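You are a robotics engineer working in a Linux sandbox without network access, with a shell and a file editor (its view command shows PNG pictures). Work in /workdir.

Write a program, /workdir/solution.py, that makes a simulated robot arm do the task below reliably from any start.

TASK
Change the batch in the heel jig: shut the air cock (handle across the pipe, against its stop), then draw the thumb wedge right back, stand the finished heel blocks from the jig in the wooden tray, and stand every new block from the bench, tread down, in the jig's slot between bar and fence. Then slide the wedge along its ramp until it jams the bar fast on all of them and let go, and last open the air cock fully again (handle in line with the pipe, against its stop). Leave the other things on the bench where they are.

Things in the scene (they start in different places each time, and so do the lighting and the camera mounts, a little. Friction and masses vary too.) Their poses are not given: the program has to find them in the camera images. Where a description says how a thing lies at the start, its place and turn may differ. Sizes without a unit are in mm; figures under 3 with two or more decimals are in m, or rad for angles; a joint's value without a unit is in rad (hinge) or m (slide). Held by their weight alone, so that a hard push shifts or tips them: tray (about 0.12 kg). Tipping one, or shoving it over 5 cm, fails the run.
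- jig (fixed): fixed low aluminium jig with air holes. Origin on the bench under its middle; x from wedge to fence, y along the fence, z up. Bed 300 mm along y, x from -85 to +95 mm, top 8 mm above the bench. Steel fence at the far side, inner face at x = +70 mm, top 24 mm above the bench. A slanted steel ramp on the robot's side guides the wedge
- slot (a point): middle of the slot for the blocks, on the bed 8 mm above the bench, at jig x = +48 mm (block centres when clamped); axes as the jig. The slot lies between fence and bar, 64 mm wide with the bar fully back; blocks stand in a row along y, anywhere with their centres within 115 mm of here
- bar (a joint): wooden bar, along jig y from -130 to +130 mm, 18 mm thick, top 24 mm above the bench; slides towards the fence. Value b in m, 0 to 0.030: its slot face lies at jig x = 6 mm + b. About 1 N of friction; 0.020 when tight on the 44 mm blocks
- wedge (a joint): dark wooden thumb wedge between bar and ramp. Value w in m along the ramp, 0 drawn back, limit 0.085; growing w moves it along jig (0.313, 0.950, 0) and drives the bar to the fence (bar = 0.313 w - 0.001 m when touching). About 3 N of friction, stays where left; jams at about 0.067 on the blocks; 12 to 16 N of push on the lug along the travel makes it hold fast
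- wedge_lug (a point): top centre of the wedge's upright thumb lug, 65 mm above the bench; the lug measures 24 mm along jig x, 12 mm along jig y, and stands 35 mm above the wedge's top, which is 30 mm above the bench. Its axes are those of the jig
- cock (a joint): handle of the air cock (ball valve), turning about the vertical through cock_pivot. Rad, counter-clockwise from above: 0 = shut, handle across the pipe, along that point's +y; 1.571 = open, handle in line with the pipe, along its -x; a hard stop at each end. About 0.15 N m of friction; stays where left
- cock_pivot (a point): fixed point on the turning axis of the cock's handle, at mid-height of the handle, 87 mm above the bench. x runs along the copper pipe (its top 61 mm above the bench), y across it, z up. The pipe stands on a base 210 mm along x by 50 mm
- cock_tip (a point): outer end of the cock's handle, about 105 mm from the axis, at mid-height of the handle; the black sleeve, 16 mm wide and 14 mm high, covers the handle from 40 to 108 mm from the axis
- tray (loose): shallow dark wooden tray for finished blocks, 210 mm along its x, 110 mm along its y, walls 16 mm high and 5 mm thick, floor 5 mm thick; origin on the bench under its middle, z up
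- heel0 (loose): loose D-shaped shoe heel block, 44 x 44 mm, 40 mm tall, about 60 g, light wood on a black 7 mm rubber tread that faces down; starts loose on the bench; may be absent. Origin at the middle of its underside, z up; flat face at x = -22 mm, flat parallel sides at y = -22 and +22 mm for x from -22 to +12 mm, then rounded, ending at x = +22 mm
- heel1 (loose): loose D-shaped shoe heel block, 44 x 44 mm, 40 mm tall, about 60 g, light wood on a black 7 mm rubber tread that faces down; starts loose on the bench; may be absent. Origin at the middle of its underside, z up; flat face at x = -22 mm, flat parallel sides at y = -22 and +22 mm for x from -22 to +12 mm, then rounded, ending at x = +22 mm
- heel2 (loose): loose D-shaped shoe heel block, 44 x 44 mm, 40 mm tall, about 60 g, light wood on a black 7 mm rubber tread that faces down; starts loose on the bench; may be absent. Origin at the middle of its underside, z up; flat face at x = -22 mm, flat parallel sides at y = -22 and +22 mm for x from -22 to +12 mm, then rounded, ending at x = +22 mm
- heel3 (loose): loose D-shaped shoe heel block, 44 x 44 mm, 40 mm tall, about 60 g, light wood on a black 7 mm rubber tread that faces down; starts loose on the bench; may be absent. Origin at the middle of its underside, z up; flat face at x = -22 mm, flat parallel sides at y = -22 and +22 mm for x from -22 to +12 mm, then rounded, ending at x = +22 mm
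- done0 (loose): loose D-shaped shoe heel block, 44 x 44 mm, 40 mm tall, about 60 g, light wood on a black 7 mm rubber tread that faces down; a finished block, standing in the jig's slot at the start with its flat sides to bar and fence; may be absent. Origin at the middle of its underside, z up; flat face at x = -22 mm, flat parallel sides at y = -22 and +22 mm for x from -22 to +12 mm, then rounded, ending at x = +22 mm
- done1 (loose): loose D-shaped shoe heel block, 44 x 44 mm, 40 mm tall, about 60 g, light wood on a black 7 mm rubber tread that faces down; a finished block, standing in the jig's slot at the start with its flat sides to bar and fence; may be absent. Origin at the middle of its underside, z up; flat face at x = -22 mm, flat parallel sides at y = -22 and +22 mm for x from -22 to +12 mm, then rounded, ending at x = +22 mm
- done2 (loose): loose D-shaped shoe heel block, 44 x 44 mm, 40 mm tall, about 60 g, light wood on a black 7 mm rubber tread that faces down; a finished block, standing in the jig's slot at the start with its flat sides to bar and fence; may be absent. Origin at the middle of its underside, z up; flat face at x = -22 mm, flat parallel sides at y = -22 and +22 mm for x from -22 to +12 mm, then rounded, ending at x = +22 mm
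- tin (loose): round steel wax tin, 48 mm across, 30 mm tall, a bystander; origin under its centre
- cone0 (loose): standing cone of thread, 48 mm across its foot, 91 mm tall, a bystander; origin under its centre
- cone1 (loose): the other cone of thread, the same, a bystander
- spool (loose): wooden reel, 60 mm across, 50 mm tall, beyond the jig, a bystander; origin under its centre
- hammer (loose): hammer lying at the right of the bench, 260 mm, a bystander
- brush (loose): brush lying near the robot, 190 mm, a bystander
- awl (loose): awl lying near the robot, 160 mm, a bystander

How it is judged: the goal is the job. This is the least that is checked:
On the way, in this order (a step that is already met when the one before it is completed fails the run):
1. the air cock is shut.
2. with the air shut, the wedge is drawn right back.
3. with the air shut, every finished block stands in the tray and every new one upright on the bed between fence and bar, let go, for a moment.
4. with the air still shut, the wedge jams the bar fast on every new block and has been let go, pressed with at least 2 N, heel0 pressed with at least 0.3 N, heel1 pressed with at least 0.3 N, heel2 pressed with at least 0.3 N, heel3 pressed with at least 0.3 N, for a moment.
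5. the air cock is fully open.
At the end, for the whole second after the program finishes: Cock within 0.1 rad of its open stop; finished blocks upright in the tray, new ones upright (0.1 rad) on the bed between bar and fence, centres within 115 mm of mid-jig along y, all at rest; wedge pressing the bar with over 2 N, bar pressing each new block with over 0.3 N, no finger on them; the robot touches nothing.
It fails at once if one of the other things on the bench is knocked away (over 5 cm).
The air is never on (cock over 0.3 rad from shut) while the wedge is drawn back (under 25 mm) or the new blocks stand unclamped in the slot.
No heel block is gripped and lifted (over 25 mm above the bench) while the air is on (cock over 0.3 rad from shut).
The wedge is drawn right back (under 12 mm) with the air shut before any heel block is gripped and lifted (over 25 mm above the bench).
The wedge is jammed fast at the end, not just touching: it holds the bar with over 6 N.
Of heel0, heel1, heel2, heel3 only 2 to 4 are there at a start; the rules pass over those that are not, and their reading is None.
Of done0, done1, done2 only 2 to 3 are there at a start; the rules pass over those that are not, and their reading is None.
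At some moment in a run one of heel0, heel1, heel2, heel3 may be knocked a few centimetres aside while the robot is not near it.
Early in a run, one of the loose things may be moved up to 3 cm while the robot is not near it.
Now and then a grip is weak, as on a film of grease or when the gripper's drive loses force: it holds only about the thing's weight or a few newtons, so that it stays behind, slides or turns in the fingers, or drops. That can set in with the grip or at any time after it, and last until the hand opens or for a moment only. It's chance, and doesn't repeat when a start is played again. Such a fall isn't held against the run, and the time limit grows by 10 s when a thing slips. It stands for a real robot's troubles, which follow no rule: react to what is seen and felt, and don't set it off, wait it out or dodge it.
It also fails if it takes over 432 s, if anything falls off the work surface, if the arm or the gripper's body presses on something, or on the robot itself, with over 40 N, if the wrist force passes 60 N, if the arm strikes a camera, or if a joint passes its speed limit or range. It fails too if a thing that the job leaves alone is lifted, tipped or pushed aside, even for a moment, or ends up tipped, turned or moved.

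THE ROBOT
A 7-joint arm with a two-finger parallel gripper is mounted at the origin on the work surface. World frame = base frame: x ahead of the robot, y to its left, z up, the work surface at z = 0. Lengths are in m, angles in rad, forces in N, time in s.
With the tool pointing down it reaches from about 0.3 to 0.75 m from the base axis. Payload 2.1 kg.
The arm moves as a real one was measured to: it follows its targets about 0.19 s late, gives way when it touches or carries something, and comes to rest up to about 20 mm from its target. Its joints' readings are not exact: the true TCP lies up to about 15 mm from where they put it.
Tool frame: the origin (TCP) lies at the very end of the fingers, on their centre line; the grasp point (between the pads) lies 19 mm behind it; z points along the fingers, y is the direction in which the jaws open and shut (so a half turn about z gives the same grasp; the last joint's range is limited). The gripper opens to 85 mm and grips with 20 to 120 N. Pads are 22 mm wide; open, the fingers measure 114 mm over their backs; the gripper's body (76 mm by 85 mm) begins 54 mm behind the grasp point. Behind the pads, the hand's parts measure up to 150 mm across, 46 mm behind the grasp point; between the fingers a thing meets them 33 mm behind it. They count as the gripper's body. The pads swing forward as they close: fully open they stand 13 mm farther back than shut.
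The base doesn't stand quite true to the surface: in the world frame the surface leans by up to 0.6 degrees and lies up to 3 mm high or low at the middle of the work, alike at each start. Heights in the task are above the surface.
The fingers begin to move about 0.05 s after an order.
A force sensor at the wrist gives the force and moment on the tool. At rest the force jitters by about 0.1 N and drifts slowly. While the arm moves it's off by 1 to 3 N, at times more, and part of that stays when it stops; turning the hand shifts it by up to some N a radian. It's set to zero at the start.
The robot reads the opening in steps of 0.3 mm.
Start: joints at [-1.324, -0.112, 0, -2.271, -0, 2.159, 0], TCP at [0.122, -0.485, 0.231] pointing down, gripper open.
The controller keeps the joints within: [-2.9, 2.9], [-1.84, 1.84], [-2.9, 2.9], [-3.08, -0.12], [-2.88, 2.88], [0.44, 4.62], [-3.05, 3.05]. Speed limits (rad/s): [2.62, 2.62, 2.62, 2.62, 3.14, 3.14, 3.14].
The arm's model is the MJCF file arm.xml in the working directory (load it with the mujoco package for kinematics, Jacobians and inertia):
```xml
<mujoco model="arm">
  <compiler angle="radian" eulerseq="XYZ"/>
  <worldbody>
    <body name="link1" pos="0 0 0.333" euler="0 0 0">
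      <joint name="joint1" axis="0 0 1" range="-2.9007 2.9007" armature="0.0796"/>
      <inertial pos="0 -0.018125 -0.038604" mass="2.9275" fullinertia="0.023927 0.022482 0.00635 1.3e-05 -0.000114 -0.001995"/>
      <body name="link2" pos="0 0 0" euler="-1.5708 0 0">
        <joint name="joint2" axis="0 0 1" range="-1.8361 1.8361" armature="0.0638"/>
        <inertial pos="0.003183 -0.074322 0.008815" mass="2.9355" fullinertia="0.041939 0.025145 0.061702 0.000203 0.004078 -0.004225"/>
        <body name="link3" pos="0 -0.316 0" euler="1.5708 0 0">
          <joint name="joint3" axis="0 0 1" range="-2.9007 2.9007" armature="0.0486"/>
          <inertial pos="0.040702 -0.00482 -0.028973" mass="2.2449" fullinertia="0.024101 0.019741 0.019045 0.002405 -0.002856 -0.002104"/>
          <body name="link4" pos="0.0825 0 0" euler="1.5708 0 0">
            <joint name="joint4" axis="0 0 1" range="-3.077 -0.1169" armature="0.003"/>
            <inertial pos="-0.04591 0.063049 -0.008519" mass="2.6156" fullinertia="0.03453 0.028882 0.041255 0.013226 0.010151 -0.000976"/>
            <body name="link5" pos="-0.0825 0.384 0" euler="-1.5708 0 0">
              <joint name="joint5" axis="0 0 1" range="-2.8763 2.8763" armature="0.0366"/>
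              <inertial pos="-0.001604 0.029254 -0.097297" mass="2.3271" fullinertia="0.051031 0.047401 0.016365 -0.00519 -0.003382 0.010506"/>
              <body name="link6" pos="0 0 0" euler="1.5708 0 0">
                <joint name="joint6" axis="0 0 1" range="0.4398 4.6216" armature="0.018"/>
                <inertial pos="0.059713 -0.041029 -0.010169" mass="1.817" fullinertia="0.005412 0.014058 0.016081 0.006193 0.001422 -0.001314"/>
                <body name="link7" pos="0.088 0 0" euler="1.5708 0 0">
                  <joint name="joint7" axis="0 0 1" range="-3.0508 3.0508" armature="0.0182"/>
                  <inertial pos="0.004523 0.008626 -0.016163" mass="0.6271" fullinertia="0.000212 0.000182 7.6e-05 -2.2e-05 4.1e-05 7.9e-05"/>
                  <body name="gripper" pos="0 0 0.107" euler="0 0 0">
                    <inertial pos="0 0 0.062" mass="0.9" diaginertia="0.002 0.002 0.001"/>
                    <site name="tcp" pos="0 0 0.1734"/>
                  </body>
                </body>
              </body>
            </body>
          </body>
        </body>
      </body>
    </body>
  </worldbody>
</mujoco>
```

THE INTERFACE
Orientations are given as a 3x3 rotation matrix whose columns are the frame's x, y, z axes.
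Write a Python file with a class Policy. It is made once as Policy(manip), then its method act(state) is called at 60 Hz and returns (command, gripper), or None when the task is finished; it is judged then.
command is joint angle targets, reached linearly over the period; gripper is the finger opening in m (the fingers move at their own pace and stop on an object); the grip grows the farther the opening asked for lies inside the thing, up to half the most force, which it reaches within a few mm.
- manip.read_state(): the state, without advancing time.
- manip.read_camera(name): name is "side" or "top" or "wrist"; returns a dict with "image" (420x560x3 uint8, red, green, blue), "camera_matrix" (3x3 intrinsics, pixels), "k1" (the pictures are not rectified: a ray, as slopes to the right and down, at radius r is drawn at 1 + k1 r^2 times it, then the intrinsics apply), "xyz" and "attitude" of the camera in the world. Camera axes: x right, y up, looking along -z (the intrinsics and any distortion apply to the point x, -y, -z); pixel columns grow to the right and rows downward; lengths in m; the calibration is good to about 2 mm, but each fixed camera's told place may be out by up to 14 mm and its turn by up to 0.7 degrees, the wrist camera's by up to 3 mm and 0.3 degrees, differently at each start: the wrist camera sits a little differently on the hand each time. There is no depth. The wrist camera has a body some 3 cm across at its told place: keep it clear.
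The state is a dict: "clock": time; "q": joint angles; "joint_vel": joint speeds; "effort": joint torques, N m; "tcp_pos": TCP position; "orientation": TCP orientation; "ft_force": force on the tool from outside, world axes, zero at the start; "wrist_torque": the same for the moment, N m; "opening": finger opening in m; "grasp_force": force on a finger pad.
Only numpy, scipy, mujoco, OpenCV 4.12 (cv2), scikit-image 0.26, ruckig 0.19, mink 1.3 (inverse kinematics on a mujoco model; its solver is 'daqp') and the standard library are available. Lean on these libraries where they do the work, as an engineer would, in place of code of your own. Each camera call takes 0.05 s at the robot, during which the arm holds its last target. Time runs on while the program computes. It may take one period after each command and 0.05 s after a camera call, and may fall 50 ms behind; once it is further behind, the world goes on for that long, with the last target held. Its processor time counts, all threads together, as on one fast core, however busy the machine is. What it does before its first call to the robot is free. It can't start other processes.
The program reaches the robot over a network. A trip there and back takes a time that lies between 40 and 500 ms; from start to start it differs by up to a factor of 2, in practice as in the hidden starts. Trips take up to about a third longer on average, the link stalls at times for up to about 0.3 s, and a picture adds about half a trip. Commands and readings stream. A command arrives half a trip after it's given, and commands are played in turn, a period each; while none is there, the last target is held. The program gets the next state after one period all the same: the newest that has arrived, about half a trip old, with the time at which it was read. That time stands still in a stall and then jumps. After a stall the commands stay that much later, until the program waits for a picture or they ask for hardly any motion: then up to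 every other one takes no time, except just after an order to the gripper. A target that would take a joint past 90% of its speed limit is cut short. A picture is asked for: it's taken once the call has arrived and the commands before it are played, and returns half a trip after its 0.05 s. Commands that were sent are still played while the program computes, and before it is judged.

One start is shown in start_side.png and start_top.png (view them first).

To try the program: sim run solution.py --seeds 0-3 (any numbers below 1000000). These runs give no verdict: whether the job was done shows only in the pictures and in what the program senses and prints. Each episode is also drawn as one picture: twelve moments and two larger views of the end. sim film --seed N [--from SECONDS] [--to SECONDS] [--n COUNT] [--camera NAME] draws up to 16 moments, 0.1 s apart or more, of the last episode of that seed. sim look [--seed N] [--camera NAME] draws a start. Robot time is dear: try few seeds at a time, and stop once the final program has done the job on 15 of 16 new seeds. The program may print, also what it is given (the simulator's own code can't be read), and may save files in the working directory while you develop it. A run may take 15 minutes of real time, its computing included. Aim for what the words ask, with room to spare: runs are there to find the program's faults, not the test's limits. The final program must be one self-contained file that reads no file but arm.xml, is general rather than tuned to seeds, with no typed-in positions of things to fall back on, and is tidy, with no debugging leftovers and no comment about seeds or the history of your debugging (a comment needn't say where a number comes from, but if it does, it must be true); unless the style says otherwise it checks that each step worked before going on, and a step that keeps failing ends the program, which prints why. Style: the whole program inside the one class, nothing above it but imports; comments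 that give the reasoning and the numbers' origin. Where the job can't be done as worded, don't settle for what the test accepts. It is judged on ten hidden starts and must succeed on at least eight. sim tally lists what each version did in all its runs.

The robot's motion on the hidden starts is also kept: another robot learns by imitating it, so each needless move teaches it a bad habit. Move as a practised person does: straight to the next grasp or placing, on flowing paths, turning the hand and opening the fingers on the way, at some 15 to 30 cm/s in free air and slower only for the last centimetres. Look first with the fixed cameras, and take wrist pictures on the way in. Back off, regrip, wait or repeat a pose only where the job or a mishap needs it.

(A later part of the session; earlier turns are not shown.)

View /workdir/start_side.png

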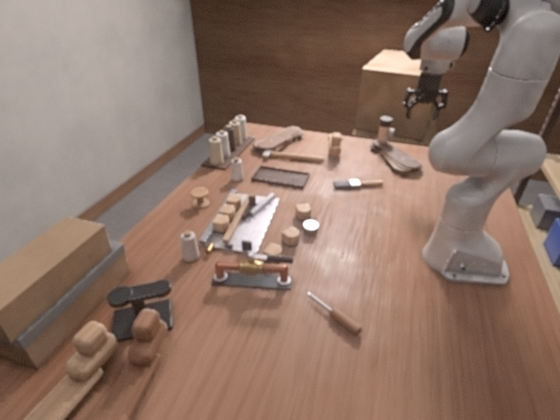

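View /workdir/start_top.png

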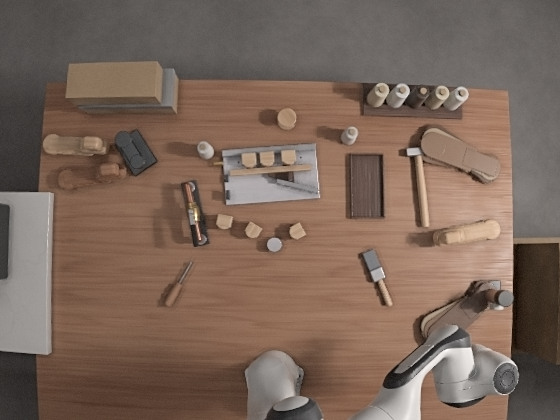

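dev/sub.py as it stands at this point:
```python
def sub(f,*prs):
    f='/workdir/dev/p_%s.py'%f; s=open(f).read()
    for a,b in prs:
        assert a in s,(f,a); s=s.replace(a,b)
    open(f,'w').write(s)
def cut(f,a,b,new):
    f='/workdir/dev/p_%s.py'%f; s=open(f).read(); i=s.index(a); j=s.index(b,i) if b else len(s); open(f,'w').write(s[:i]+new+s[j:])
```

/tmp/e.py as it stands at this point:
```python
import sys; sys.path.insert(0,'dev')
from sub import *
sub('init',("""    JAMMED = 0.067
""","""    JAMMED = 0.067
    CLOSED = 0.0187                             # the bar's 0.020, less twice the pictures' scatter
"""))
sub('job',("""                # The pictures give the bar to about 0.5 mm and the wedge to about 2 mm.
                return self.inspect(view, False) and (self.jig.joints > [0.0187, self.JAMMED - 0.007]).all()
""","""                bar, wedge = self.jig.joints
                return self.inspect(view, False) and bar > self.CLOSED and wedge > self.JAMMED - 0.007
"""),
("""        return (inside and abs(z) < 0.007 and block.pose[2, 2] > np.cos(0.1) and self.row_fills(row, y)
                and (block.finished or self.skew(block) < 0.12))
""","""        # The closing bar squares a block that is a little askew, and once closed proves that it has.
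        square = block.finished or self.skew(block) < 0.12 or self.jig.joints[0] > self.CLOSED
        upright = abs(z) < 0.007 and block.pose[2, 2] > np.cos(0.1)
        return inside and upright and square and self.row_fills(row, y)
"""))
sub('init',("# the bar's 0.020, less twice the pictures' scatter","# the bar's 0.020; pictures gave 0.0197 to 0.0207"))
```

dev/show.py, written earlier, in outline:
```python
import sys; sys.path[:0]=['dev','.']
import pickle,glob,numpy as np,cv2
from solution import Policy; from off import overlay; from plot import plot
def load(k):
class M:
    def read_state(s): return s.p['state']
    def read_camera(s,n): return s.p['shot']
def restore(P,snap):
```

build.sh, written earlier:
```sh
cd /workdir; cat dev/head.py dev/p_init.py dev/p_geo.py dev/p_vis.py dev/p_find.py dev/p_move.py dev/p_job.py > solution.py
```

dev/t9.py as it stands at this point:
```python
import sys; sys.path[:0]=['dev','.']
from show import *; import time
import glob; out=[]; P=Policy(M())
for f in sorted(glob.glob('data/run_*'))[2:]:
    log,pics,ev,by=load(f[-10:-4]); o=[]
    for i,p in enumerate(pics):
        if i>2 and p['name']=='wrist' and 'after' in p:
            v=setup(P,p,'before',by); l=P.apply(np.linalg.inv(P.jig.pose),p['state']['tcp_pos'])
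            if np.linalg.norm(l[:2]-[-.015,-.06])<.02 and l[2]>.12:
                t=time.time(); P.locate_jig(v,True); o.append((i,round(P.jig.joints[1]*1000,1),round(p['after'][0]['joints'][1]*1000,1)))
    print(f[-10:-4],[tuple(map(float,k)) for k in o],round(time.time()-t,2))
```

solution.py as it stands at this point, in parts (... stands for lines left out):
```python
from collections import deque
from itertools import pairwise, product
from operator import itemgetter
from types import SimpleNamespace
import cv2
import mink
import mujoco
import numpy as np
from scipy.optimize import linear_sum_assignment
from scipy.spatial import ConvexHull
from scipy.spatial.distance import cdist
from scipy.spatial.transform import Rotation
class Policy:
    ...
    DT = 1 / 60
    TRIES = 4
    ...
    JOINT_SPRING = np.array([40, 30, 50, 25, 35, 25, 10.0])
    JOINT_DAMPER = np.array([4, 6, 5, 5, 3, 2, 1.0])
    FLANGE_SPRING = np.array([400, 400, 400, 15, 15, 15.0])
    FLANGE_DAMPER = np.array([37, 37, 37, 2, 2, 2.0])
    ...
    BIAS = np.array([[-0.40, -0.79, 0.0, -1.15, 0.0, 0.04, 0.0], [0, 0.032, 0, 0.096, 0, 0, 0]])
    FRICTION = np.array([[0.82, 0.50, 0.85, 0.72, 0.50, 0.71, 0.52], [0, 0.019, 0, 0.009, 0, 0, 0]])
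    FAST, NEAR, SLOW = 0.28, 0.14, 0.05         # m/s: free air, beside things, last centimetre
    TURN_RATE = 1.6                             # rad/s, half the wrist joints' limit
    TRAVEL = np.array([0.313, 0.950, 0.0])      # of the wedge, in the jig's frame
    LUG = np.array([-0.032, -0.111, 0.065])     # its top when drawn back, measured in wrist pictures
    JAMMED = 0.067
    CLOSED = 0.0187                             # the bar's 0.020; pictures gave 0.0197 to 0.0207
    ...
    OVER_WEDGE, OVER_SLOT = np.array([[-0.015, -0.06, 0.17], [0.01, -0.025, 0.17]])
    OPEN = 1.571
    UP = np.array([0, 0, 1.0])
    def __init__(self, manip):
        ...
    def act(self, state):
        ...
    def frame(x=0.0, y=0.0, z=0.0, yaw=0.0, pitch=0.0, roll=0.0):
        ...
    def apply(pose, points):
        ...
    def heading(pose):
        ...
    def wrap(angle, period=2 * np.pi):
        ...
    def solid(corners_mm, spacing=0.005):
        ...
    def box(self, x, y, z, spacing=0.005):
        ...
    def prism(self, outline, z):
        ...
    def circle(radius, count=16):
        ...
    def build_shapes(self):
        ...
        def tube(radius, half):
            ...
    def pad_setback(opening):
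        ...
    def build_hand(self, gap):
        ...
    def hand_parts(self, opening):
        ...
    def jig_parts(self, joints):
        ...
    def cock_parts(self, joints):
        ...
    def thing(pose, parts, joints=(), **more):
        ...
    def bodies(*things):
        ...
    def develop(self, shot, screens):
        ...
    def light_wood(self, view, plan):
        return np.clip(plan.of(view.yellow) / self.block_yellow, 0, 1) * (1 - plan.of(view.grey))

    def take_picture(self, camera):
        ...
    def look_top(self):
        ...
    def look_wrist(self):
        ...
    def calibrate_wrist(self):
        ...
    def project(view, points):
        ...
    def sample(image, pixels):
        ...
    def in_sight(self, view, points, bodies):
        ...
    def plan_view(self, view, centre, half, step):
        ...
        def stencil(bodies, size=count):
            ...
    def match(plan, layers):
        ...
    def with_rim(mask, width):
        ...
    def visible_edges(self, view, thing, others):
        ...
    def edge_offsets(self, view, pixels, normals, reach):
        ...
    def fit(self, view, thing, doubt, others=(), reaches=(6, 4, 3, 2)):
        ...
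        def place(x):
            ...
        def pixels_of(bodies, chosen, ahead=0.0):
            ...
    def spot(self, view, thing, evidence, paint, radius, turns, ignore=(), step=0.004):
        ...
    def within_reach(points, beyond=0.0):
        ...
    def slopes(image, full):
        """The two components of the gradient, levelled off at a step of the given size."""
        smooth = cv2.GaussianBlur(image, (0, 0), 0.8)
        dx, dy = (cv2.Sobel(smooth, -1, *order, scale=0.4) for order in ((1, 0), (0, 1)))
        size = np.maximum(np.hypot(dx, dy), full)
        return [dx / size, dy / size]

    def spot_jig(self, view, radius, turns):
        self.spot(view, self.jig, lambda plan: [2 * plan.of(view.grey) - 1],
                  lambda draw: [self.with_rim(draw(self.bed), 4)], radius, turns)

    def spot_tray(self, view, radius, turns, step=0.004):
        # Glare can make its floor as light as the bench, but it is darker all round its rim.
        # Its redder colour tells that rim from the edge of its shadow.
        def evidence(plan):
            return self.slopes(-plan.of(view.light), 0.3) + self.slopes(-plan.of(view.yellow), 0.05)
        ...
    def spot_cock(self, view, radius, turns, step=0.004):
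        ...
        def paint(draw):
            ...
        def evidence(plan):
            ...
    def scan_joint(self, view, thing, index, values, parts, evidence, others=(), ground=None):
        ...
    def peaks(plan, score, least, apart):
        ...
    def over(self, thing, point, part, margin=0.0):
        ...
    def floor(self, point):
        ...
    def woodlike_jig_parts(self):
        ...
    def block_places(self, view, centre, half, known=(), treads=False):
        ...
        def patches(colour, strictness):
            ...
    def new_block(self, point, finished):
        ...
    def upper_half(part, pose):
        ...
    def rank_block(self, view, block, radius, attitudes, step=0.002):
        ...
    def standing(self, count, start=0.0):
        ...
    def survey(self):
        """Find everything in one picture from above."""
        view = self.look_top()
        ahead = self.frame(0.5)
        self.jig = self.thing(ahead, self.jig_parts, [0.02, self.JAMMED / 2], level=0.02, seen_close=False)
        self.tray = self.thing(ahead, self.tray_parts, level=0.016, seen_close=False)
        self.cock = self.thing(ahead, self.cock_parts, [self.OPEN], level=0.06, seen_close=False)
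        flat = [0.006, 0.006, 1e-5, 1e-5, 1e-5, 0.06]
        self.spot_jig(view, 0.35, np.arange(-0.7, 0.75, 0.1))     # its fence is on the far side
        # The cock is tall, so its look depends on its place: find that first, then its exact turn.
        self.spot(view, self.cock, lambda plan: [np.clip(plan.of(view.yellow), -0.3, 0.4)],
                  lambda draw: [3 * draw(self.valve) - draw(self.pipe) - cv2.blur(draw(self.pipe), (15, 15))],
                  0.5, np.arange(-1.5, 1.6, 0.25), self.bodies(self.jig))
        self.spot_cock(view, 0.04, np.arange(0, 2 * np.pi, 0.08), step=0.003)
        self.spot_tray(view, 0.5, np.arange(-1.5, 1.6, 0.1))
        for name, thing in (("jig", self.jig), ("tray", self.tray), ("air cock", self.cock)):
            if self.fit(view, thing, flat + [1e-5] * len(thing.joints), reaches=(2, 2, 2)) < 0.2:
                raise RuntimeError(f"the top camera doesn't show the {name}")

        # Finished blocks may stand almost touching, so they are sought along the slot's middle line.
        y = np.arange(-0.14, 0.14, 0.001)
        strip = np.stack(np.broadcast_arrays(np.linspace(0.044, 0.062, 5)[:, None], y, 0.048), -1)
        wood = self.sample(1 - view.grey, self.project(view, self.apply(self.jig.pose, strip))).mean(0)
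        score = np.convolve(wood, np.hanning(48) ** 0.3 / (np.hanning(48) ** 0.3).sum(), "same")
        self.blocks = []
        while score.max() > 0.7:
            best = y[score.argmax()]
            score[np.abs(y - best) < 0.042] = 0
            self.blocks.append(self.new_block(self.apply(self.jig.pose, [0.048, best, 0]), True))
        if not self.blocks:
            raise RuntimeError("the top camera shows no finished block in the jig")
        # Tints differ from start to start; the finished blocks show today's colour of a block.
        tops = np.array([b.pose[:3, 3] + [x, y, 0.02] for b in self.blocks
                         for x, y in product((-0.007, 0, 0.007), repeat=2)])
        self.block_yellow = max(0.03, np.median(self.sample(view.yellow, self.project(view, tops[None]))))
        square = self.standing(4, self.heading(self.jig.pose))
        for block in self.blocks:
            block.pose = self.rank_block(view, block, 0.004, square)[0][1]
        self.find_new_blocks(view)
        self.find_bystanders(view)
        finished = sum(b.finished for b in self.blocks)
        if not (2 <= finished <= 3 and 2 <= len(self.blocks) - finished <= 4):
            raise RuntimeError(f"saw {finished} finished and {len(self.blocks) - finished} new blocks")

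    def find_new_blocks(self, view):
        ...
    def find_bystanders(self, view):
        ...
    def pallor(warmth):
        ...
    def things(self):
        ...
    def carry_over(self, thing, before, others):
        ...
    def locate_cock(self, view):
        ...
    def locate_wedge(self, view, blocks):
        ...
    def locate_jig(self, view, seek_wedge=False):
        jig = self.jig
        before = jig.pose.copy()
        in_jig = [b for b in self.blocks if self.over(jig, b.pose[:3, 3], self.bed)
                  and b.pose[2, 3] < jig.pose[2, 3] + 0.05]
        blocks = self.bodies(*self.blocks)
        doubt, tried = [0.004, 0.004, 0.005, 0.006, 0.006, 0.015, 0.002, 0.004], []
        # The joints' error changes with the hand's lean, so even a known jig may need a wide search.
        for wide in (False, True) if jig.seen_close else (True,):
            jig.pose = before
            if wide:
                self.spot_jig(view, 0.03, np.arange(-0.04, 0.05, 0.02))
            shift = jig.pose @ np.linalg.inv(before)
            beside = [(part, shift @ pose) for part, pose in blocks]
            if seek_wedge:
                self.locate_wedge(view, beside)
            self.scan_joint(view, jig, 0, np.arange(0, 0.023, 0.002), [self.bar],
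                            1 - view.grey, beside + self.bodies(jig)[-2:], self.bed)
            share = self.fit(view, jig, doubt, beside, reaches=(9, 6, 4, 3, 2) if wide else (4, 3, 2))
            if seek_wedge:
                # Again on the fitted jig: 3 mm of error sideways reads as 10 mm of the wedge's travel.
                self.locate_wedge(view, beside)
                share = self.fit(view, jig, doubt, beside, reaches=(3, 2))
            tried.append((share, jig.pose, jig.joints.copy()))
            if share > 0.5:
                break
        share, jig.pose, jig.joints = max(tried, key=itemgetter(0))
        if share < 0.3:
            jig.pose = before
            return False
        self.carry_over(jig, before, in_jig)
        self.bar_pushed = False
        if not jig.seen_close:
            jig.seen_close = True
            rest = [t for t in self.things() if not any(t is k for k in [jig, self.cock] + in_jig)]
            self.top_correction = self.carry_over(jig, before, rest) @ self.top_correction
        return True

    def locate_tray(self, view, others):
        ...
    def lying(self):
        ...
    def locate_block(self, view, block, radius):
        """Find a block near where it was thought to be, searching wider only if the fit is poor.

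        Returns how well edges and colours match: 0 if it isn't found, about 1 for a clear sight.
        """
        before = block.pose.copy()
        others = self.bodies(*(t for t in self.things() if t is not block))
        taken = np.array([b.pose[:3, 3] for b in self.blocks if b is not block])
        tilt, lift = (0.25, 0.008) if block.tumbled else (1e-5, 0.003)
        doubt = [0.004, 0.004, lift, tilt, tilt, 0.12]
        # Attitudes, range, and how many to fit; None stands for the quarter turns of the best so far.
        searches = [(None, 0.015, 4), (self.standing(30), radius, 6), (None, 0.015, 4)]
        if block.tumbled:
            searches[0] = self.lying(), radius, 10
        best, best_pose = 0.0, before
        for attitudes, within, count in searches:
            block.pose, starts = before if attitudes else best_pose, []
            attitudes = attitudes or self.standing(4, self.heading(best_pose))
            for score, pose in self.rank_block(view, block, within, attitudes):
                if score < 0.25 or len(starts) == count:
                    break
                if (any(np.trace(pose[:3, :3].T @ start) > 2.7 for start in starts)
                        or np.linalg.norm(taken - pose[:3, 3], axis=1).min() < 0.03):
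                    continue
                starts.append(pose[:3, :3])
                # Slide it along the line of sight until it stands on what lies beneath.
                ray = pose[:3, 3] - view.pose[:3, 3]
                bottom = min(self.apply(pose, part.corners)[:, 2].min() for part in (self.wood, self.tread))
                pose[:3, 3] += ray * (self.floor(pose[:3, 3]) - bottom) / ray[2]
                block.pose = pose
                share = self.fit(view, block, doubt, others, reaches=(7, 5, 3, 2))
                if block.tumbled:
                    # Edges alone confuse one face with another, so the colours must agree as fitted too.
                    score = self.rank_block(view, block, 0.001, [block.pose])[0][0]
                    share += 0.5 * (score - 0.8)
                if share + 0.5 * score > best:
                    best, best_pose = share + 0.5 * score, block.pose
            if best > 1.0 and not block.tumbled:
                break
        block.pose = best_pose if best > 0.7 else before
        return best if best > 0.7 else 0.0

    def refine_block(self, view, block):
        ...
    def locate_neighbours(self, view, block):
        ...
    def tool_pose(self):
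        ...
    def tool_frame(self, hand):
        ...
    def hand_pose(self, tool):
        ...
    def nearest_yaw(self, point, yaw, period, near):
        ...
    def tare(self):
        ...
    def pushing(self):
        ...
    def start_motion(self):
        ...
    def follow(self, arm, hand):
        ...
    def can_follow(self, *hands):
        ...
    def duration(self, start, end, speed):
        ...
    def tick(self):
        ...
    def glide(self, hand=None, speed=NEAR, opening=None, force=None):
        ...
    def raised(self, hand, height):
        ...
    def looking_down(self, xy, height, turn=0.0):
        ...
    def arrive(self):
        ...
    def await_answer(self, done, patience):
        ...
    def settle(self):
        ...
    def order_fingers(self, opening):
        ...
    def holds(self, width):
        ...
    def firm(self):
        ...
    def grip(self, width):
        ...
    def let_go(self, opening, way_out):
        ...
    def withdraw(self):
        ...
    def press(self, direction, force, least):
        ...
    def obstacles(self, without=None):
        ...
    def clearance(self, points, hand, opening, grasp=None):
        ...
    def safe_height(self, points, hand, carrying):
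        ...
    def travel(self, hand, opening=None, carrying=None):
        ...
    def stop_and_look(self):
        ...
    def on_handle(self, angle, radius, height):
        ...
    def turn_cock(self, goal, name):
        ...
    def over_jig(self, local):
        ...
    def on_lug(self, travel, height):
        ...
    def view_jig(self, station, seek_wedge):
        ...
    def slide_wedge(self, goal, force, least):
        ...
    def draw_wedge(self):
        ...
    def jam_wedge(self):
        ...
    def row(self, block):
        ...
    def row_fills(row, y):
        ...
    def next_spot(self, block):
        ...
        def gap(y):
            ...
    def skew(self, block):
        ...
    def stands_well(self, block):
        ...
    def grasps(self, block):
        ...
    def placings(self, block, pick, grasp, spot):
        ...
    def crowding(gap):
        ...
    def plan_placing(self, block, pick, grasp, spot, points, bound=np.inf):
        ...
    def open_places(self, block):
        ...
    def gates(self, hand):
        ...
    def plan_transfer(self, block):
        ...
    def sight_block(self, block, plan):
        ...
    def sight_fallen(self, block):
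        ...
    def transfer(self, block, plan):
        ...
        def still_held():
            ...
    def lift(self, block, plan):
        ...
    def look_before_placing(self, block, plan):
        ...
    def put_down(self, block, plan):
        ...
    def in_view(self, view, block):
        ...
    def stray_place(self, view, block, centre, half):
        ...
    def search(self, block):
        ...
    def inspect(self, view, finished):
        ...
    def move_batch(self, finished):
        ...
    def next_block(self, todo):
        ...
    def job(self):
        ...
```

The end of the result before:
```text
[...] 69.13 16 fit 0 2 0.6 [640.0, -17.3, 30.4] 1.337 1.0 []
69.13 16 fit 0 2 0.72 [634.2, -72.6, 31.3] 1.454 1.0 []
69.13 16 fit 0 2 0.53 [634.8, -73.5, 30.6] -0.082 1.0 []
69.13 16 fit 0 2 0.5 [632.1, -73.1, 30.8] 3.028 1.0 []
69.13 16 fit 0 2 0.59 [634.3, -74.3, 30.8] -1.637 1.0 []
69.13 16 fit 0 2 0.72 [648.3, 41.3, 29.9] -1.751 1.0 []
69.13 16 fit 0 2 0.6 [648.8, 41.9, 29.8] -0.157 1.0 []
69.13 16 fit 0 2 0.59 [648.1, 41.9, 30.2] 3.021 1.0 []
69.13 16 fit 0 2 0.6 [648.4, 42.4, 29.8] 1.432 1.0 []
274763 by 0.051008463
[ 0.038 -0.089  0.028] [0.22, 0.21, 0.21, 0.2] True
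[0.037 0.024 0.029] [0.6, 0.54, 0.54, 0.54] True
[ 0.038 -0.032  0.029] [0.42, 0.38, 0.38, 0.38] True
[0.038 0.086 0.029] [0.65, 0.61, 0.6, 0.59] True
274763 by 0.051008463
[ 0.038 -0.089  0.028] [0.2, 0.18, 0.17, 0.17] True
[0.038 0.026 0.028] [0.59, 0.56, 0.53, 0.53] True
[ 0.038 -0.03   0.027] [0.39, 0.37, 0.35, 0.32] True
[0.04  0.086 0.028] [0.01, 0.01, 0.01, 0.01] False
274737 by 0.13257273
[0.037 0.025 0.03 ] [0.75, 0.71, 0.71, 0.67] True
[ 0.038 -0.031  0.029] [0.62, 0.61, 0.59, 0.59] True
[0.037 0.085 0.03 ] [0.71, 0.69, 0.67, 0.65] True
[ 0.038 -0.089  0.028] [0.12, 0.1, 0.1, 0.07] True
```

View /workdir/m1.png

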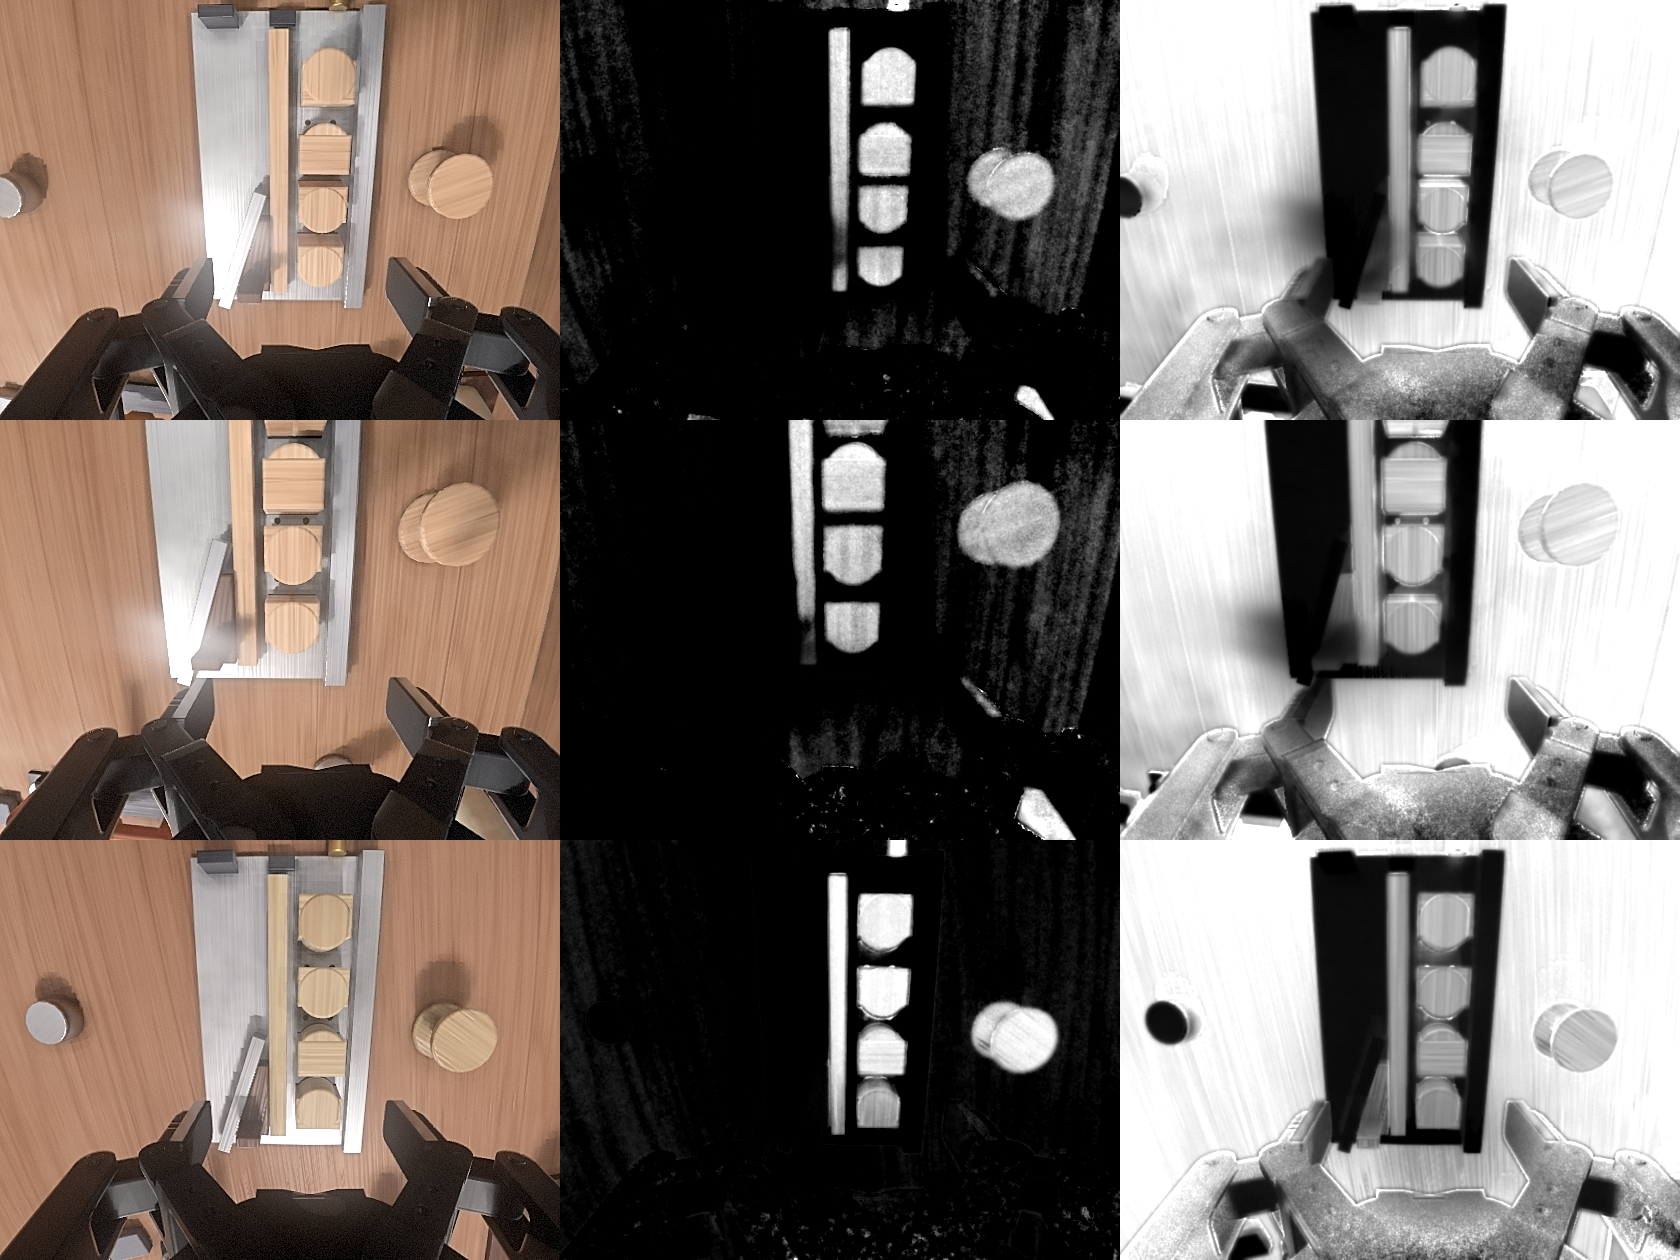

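```bash
cd /workdir && cat > /tmp/e.py <<'E'
import sys; sys.path.insert(0,'dev')
from sub import *
sub('vis',("""        return np.clip(plan.of(view.yellow) / self.block_yellow, 0, 1) * (1 - plan.of(view.grey))
""","""        \"\"\"Glare off the aluminium pales a block, but against that grey half the tint is proof enough.\"\"\"
        tint = np.clip(plan.of(view.yellow) / self.block_yellow, 0, 1) * (1 - plan.of(view.grey))
        return np.minimum(tint * (1 + plan.stencil([(self.bed, self.jig.pose)])), 1)
"""))
sub('find',("""    def spot_jig(self, view, radius, turns):
        self.spot(view, self.jig, lambda plan: [2 * plan.of(view.grey) - 1],
                  lambda draw: [self.with_rim(draw(self.bed), 4)], radius, turns)
""","""    def spot_jig(self, view):
        # Its outline fixes it along the slot even when only one end is in the picture.
        self.spot(view, self.jig, lambda plan: self.slopes(plan.of(view.grey), 0.5),
                  lambda draw: self.slopes(draw(self.bed), 1), 0.04, np.arange(-0.04, 0.05, 0.02), step=0.003)
"""),
("""        self.spot_jig(view, 0.35, np.arange(-0.7, 0.75, 0.1))     # its fence is on the far side
""","""        # The jig is the one large grey patch, and has its fence on the far side.
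        self.spot(view, self.jig, lambda plan: [2 * plan.of(view.grey) - 1],
                  lambda draw: [self.with_rim(draw(self.bed), 4)], 0.35, np.arange(-0.7, 0.75, 0.1))
"""),
("self.spot_jig(view, 0.03, np.arange(-0.04, 0.05, 0.02))","self.spot_jig(view)"),
("            if share > 0.5:\n                break","            if share > 0.62:\n                break"),
("if score < 0.25 or len(starts)","if score < 0.1 or len(starts)"))
E
python /tmp/e.py && sh dev/build.sh; cat > dev/t12.py <<'E'
import sys; sys.path[:0]=['dev','.']
from show import *; import glob,time
from multiprocessing import Pool
def one(f):
    P=Policy(M()); r=f[-10:-4]; log,pics,ev,by=load(r); rng=np.random.default_rng(0); J=[]; B=[]
    for i,p in enumerate(pics):
        if i<3 or p['name']!='wrist' or 'after' not in p or p['state']['orientation'][2,2]>-.9: continue
        v=setup(P,p,'before',by); l=P.apply(np.linalg.inv(P.jig.pose),p['state']['tcp_pos'])
        if not(abs(l[0]-.01)<.05 and abs(l[1])<.12): 
            on=False
        else:
            on=True; held=p['state']['grasp_force']>10
            if held: 
                for b in P.blocks:
                    if not b.placed and np.linalg.norm(b.pose[:2,3]-p['state']['tcp_pos'][:2])>-1: pass
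            sh=[]; f0=P.fit; P.fit=lambda *a,**k:(sh.append(f0(*a,**k)) or sh[-1])
            seek=l[2]>.14 and l[0]<.02; P.locate_jig(v,seek); ref=P.jig.pose.copy(); s0=max(sh); w=P.jig.joints[1]; errs=[]
            if i==3 or rng.random()<.3:
              for k in range(4):
                v=setup(P,p,'before',by); D=P.frame(*rng.uniform(-.018,.018,2),rng.uniform(-.005,.005)); P.jig.pose=ref@P.frame(yaw=rng.uniform(-.02,.02)); P.jig.pose[:3,3]+=D[:3,3]; P.jig.seen_close=False
                P.locate_jig(v,seek); errs.append(np.linalg.norm((P.jig.pose-ref)[:3,3])*1000)
            P.fit=f0
            J.append((i,round(s0,2),round(float(np.linalg.norm((ref-p['after'][0]['pose'])[:3,3]))*1000,1),round(max(errs),1) if errs else None,round(w*1000,1) if seek else None))
        v=setup(P,p,'after',by)
        if on: P.jig.pose=ref
        if p['state']['grasp_force']<10:
            for k,b in enumerate(P.blocks):
                near=np.linalg.norm(b.pose[:2,3]-p['state']['tcp_pos'][:2])
                if not b.tumbled and P.in_view(v,b) and (near<.03 or (b.placed and near<.14)):
                    q=b.pose.copy(); m=P.locate_block(v,b,.07); B.append((i,k,round(m,2),round(float(np.linalg.norm((b.pose-q)[:3,3]))*1000,1),bool(b.placed and not P.stands_well(b))))
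    return r,J,B
if __name__=='__main__':
    allb=[]
    for r,J,B in Pool(4).map(one,sorted(glob.glob('data/run_*'))[2:]):
        print(r,'first',[float(x) if x is not None else None for x in J[0]],'odd',[tuple(map(lambda x:None if x is None else float(x),j)) for j in J[1:] if j[1]<.6 or j[2]>3 or (j[3] or 0)>3],'| blocks',[tuple(map(float,b)) for b in B if b[2]<.9 or b[3]>4 or b[4]]); allb+=[b[2] for b in B]
    print(len(allb),np.quantile(allb,[0,.01,.05,.5]))
E
time python dev/t12.py
```

```text
multiprocessing.pool.RemoteTraceback: 
"""
Traceback (most recent call last):
  File "/workdir/dev/t12.py", line 29, in one
    if not b.tumbled and P.in_view(v,b) and (near<.03 or (b.placed and near<.14)):
                                                          ^^^^^^^^
AttributeError: 'types.SimpleNamespace' object has no attribute 'placed'
"""

The above exception was the direct cause of the following exception:

Traceback (most recent call last):
  File "/workdir/dev/t12.py", line 34, in <module>
    for r,J,B in Pool(4).map(one,sorted(glob.glob('data/run_*'))[2:]):
                 ~~~~~~~~~~~^^^^^^^^^^^^^^^^^^^^^^^^^^^^^^^^^^^^^^^^^
AttributeError: 'types.SimpleNamespace' object has no attribute 'placed'

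real	0m14.167s
user	0m50.274s
sys	0m0.689s
```

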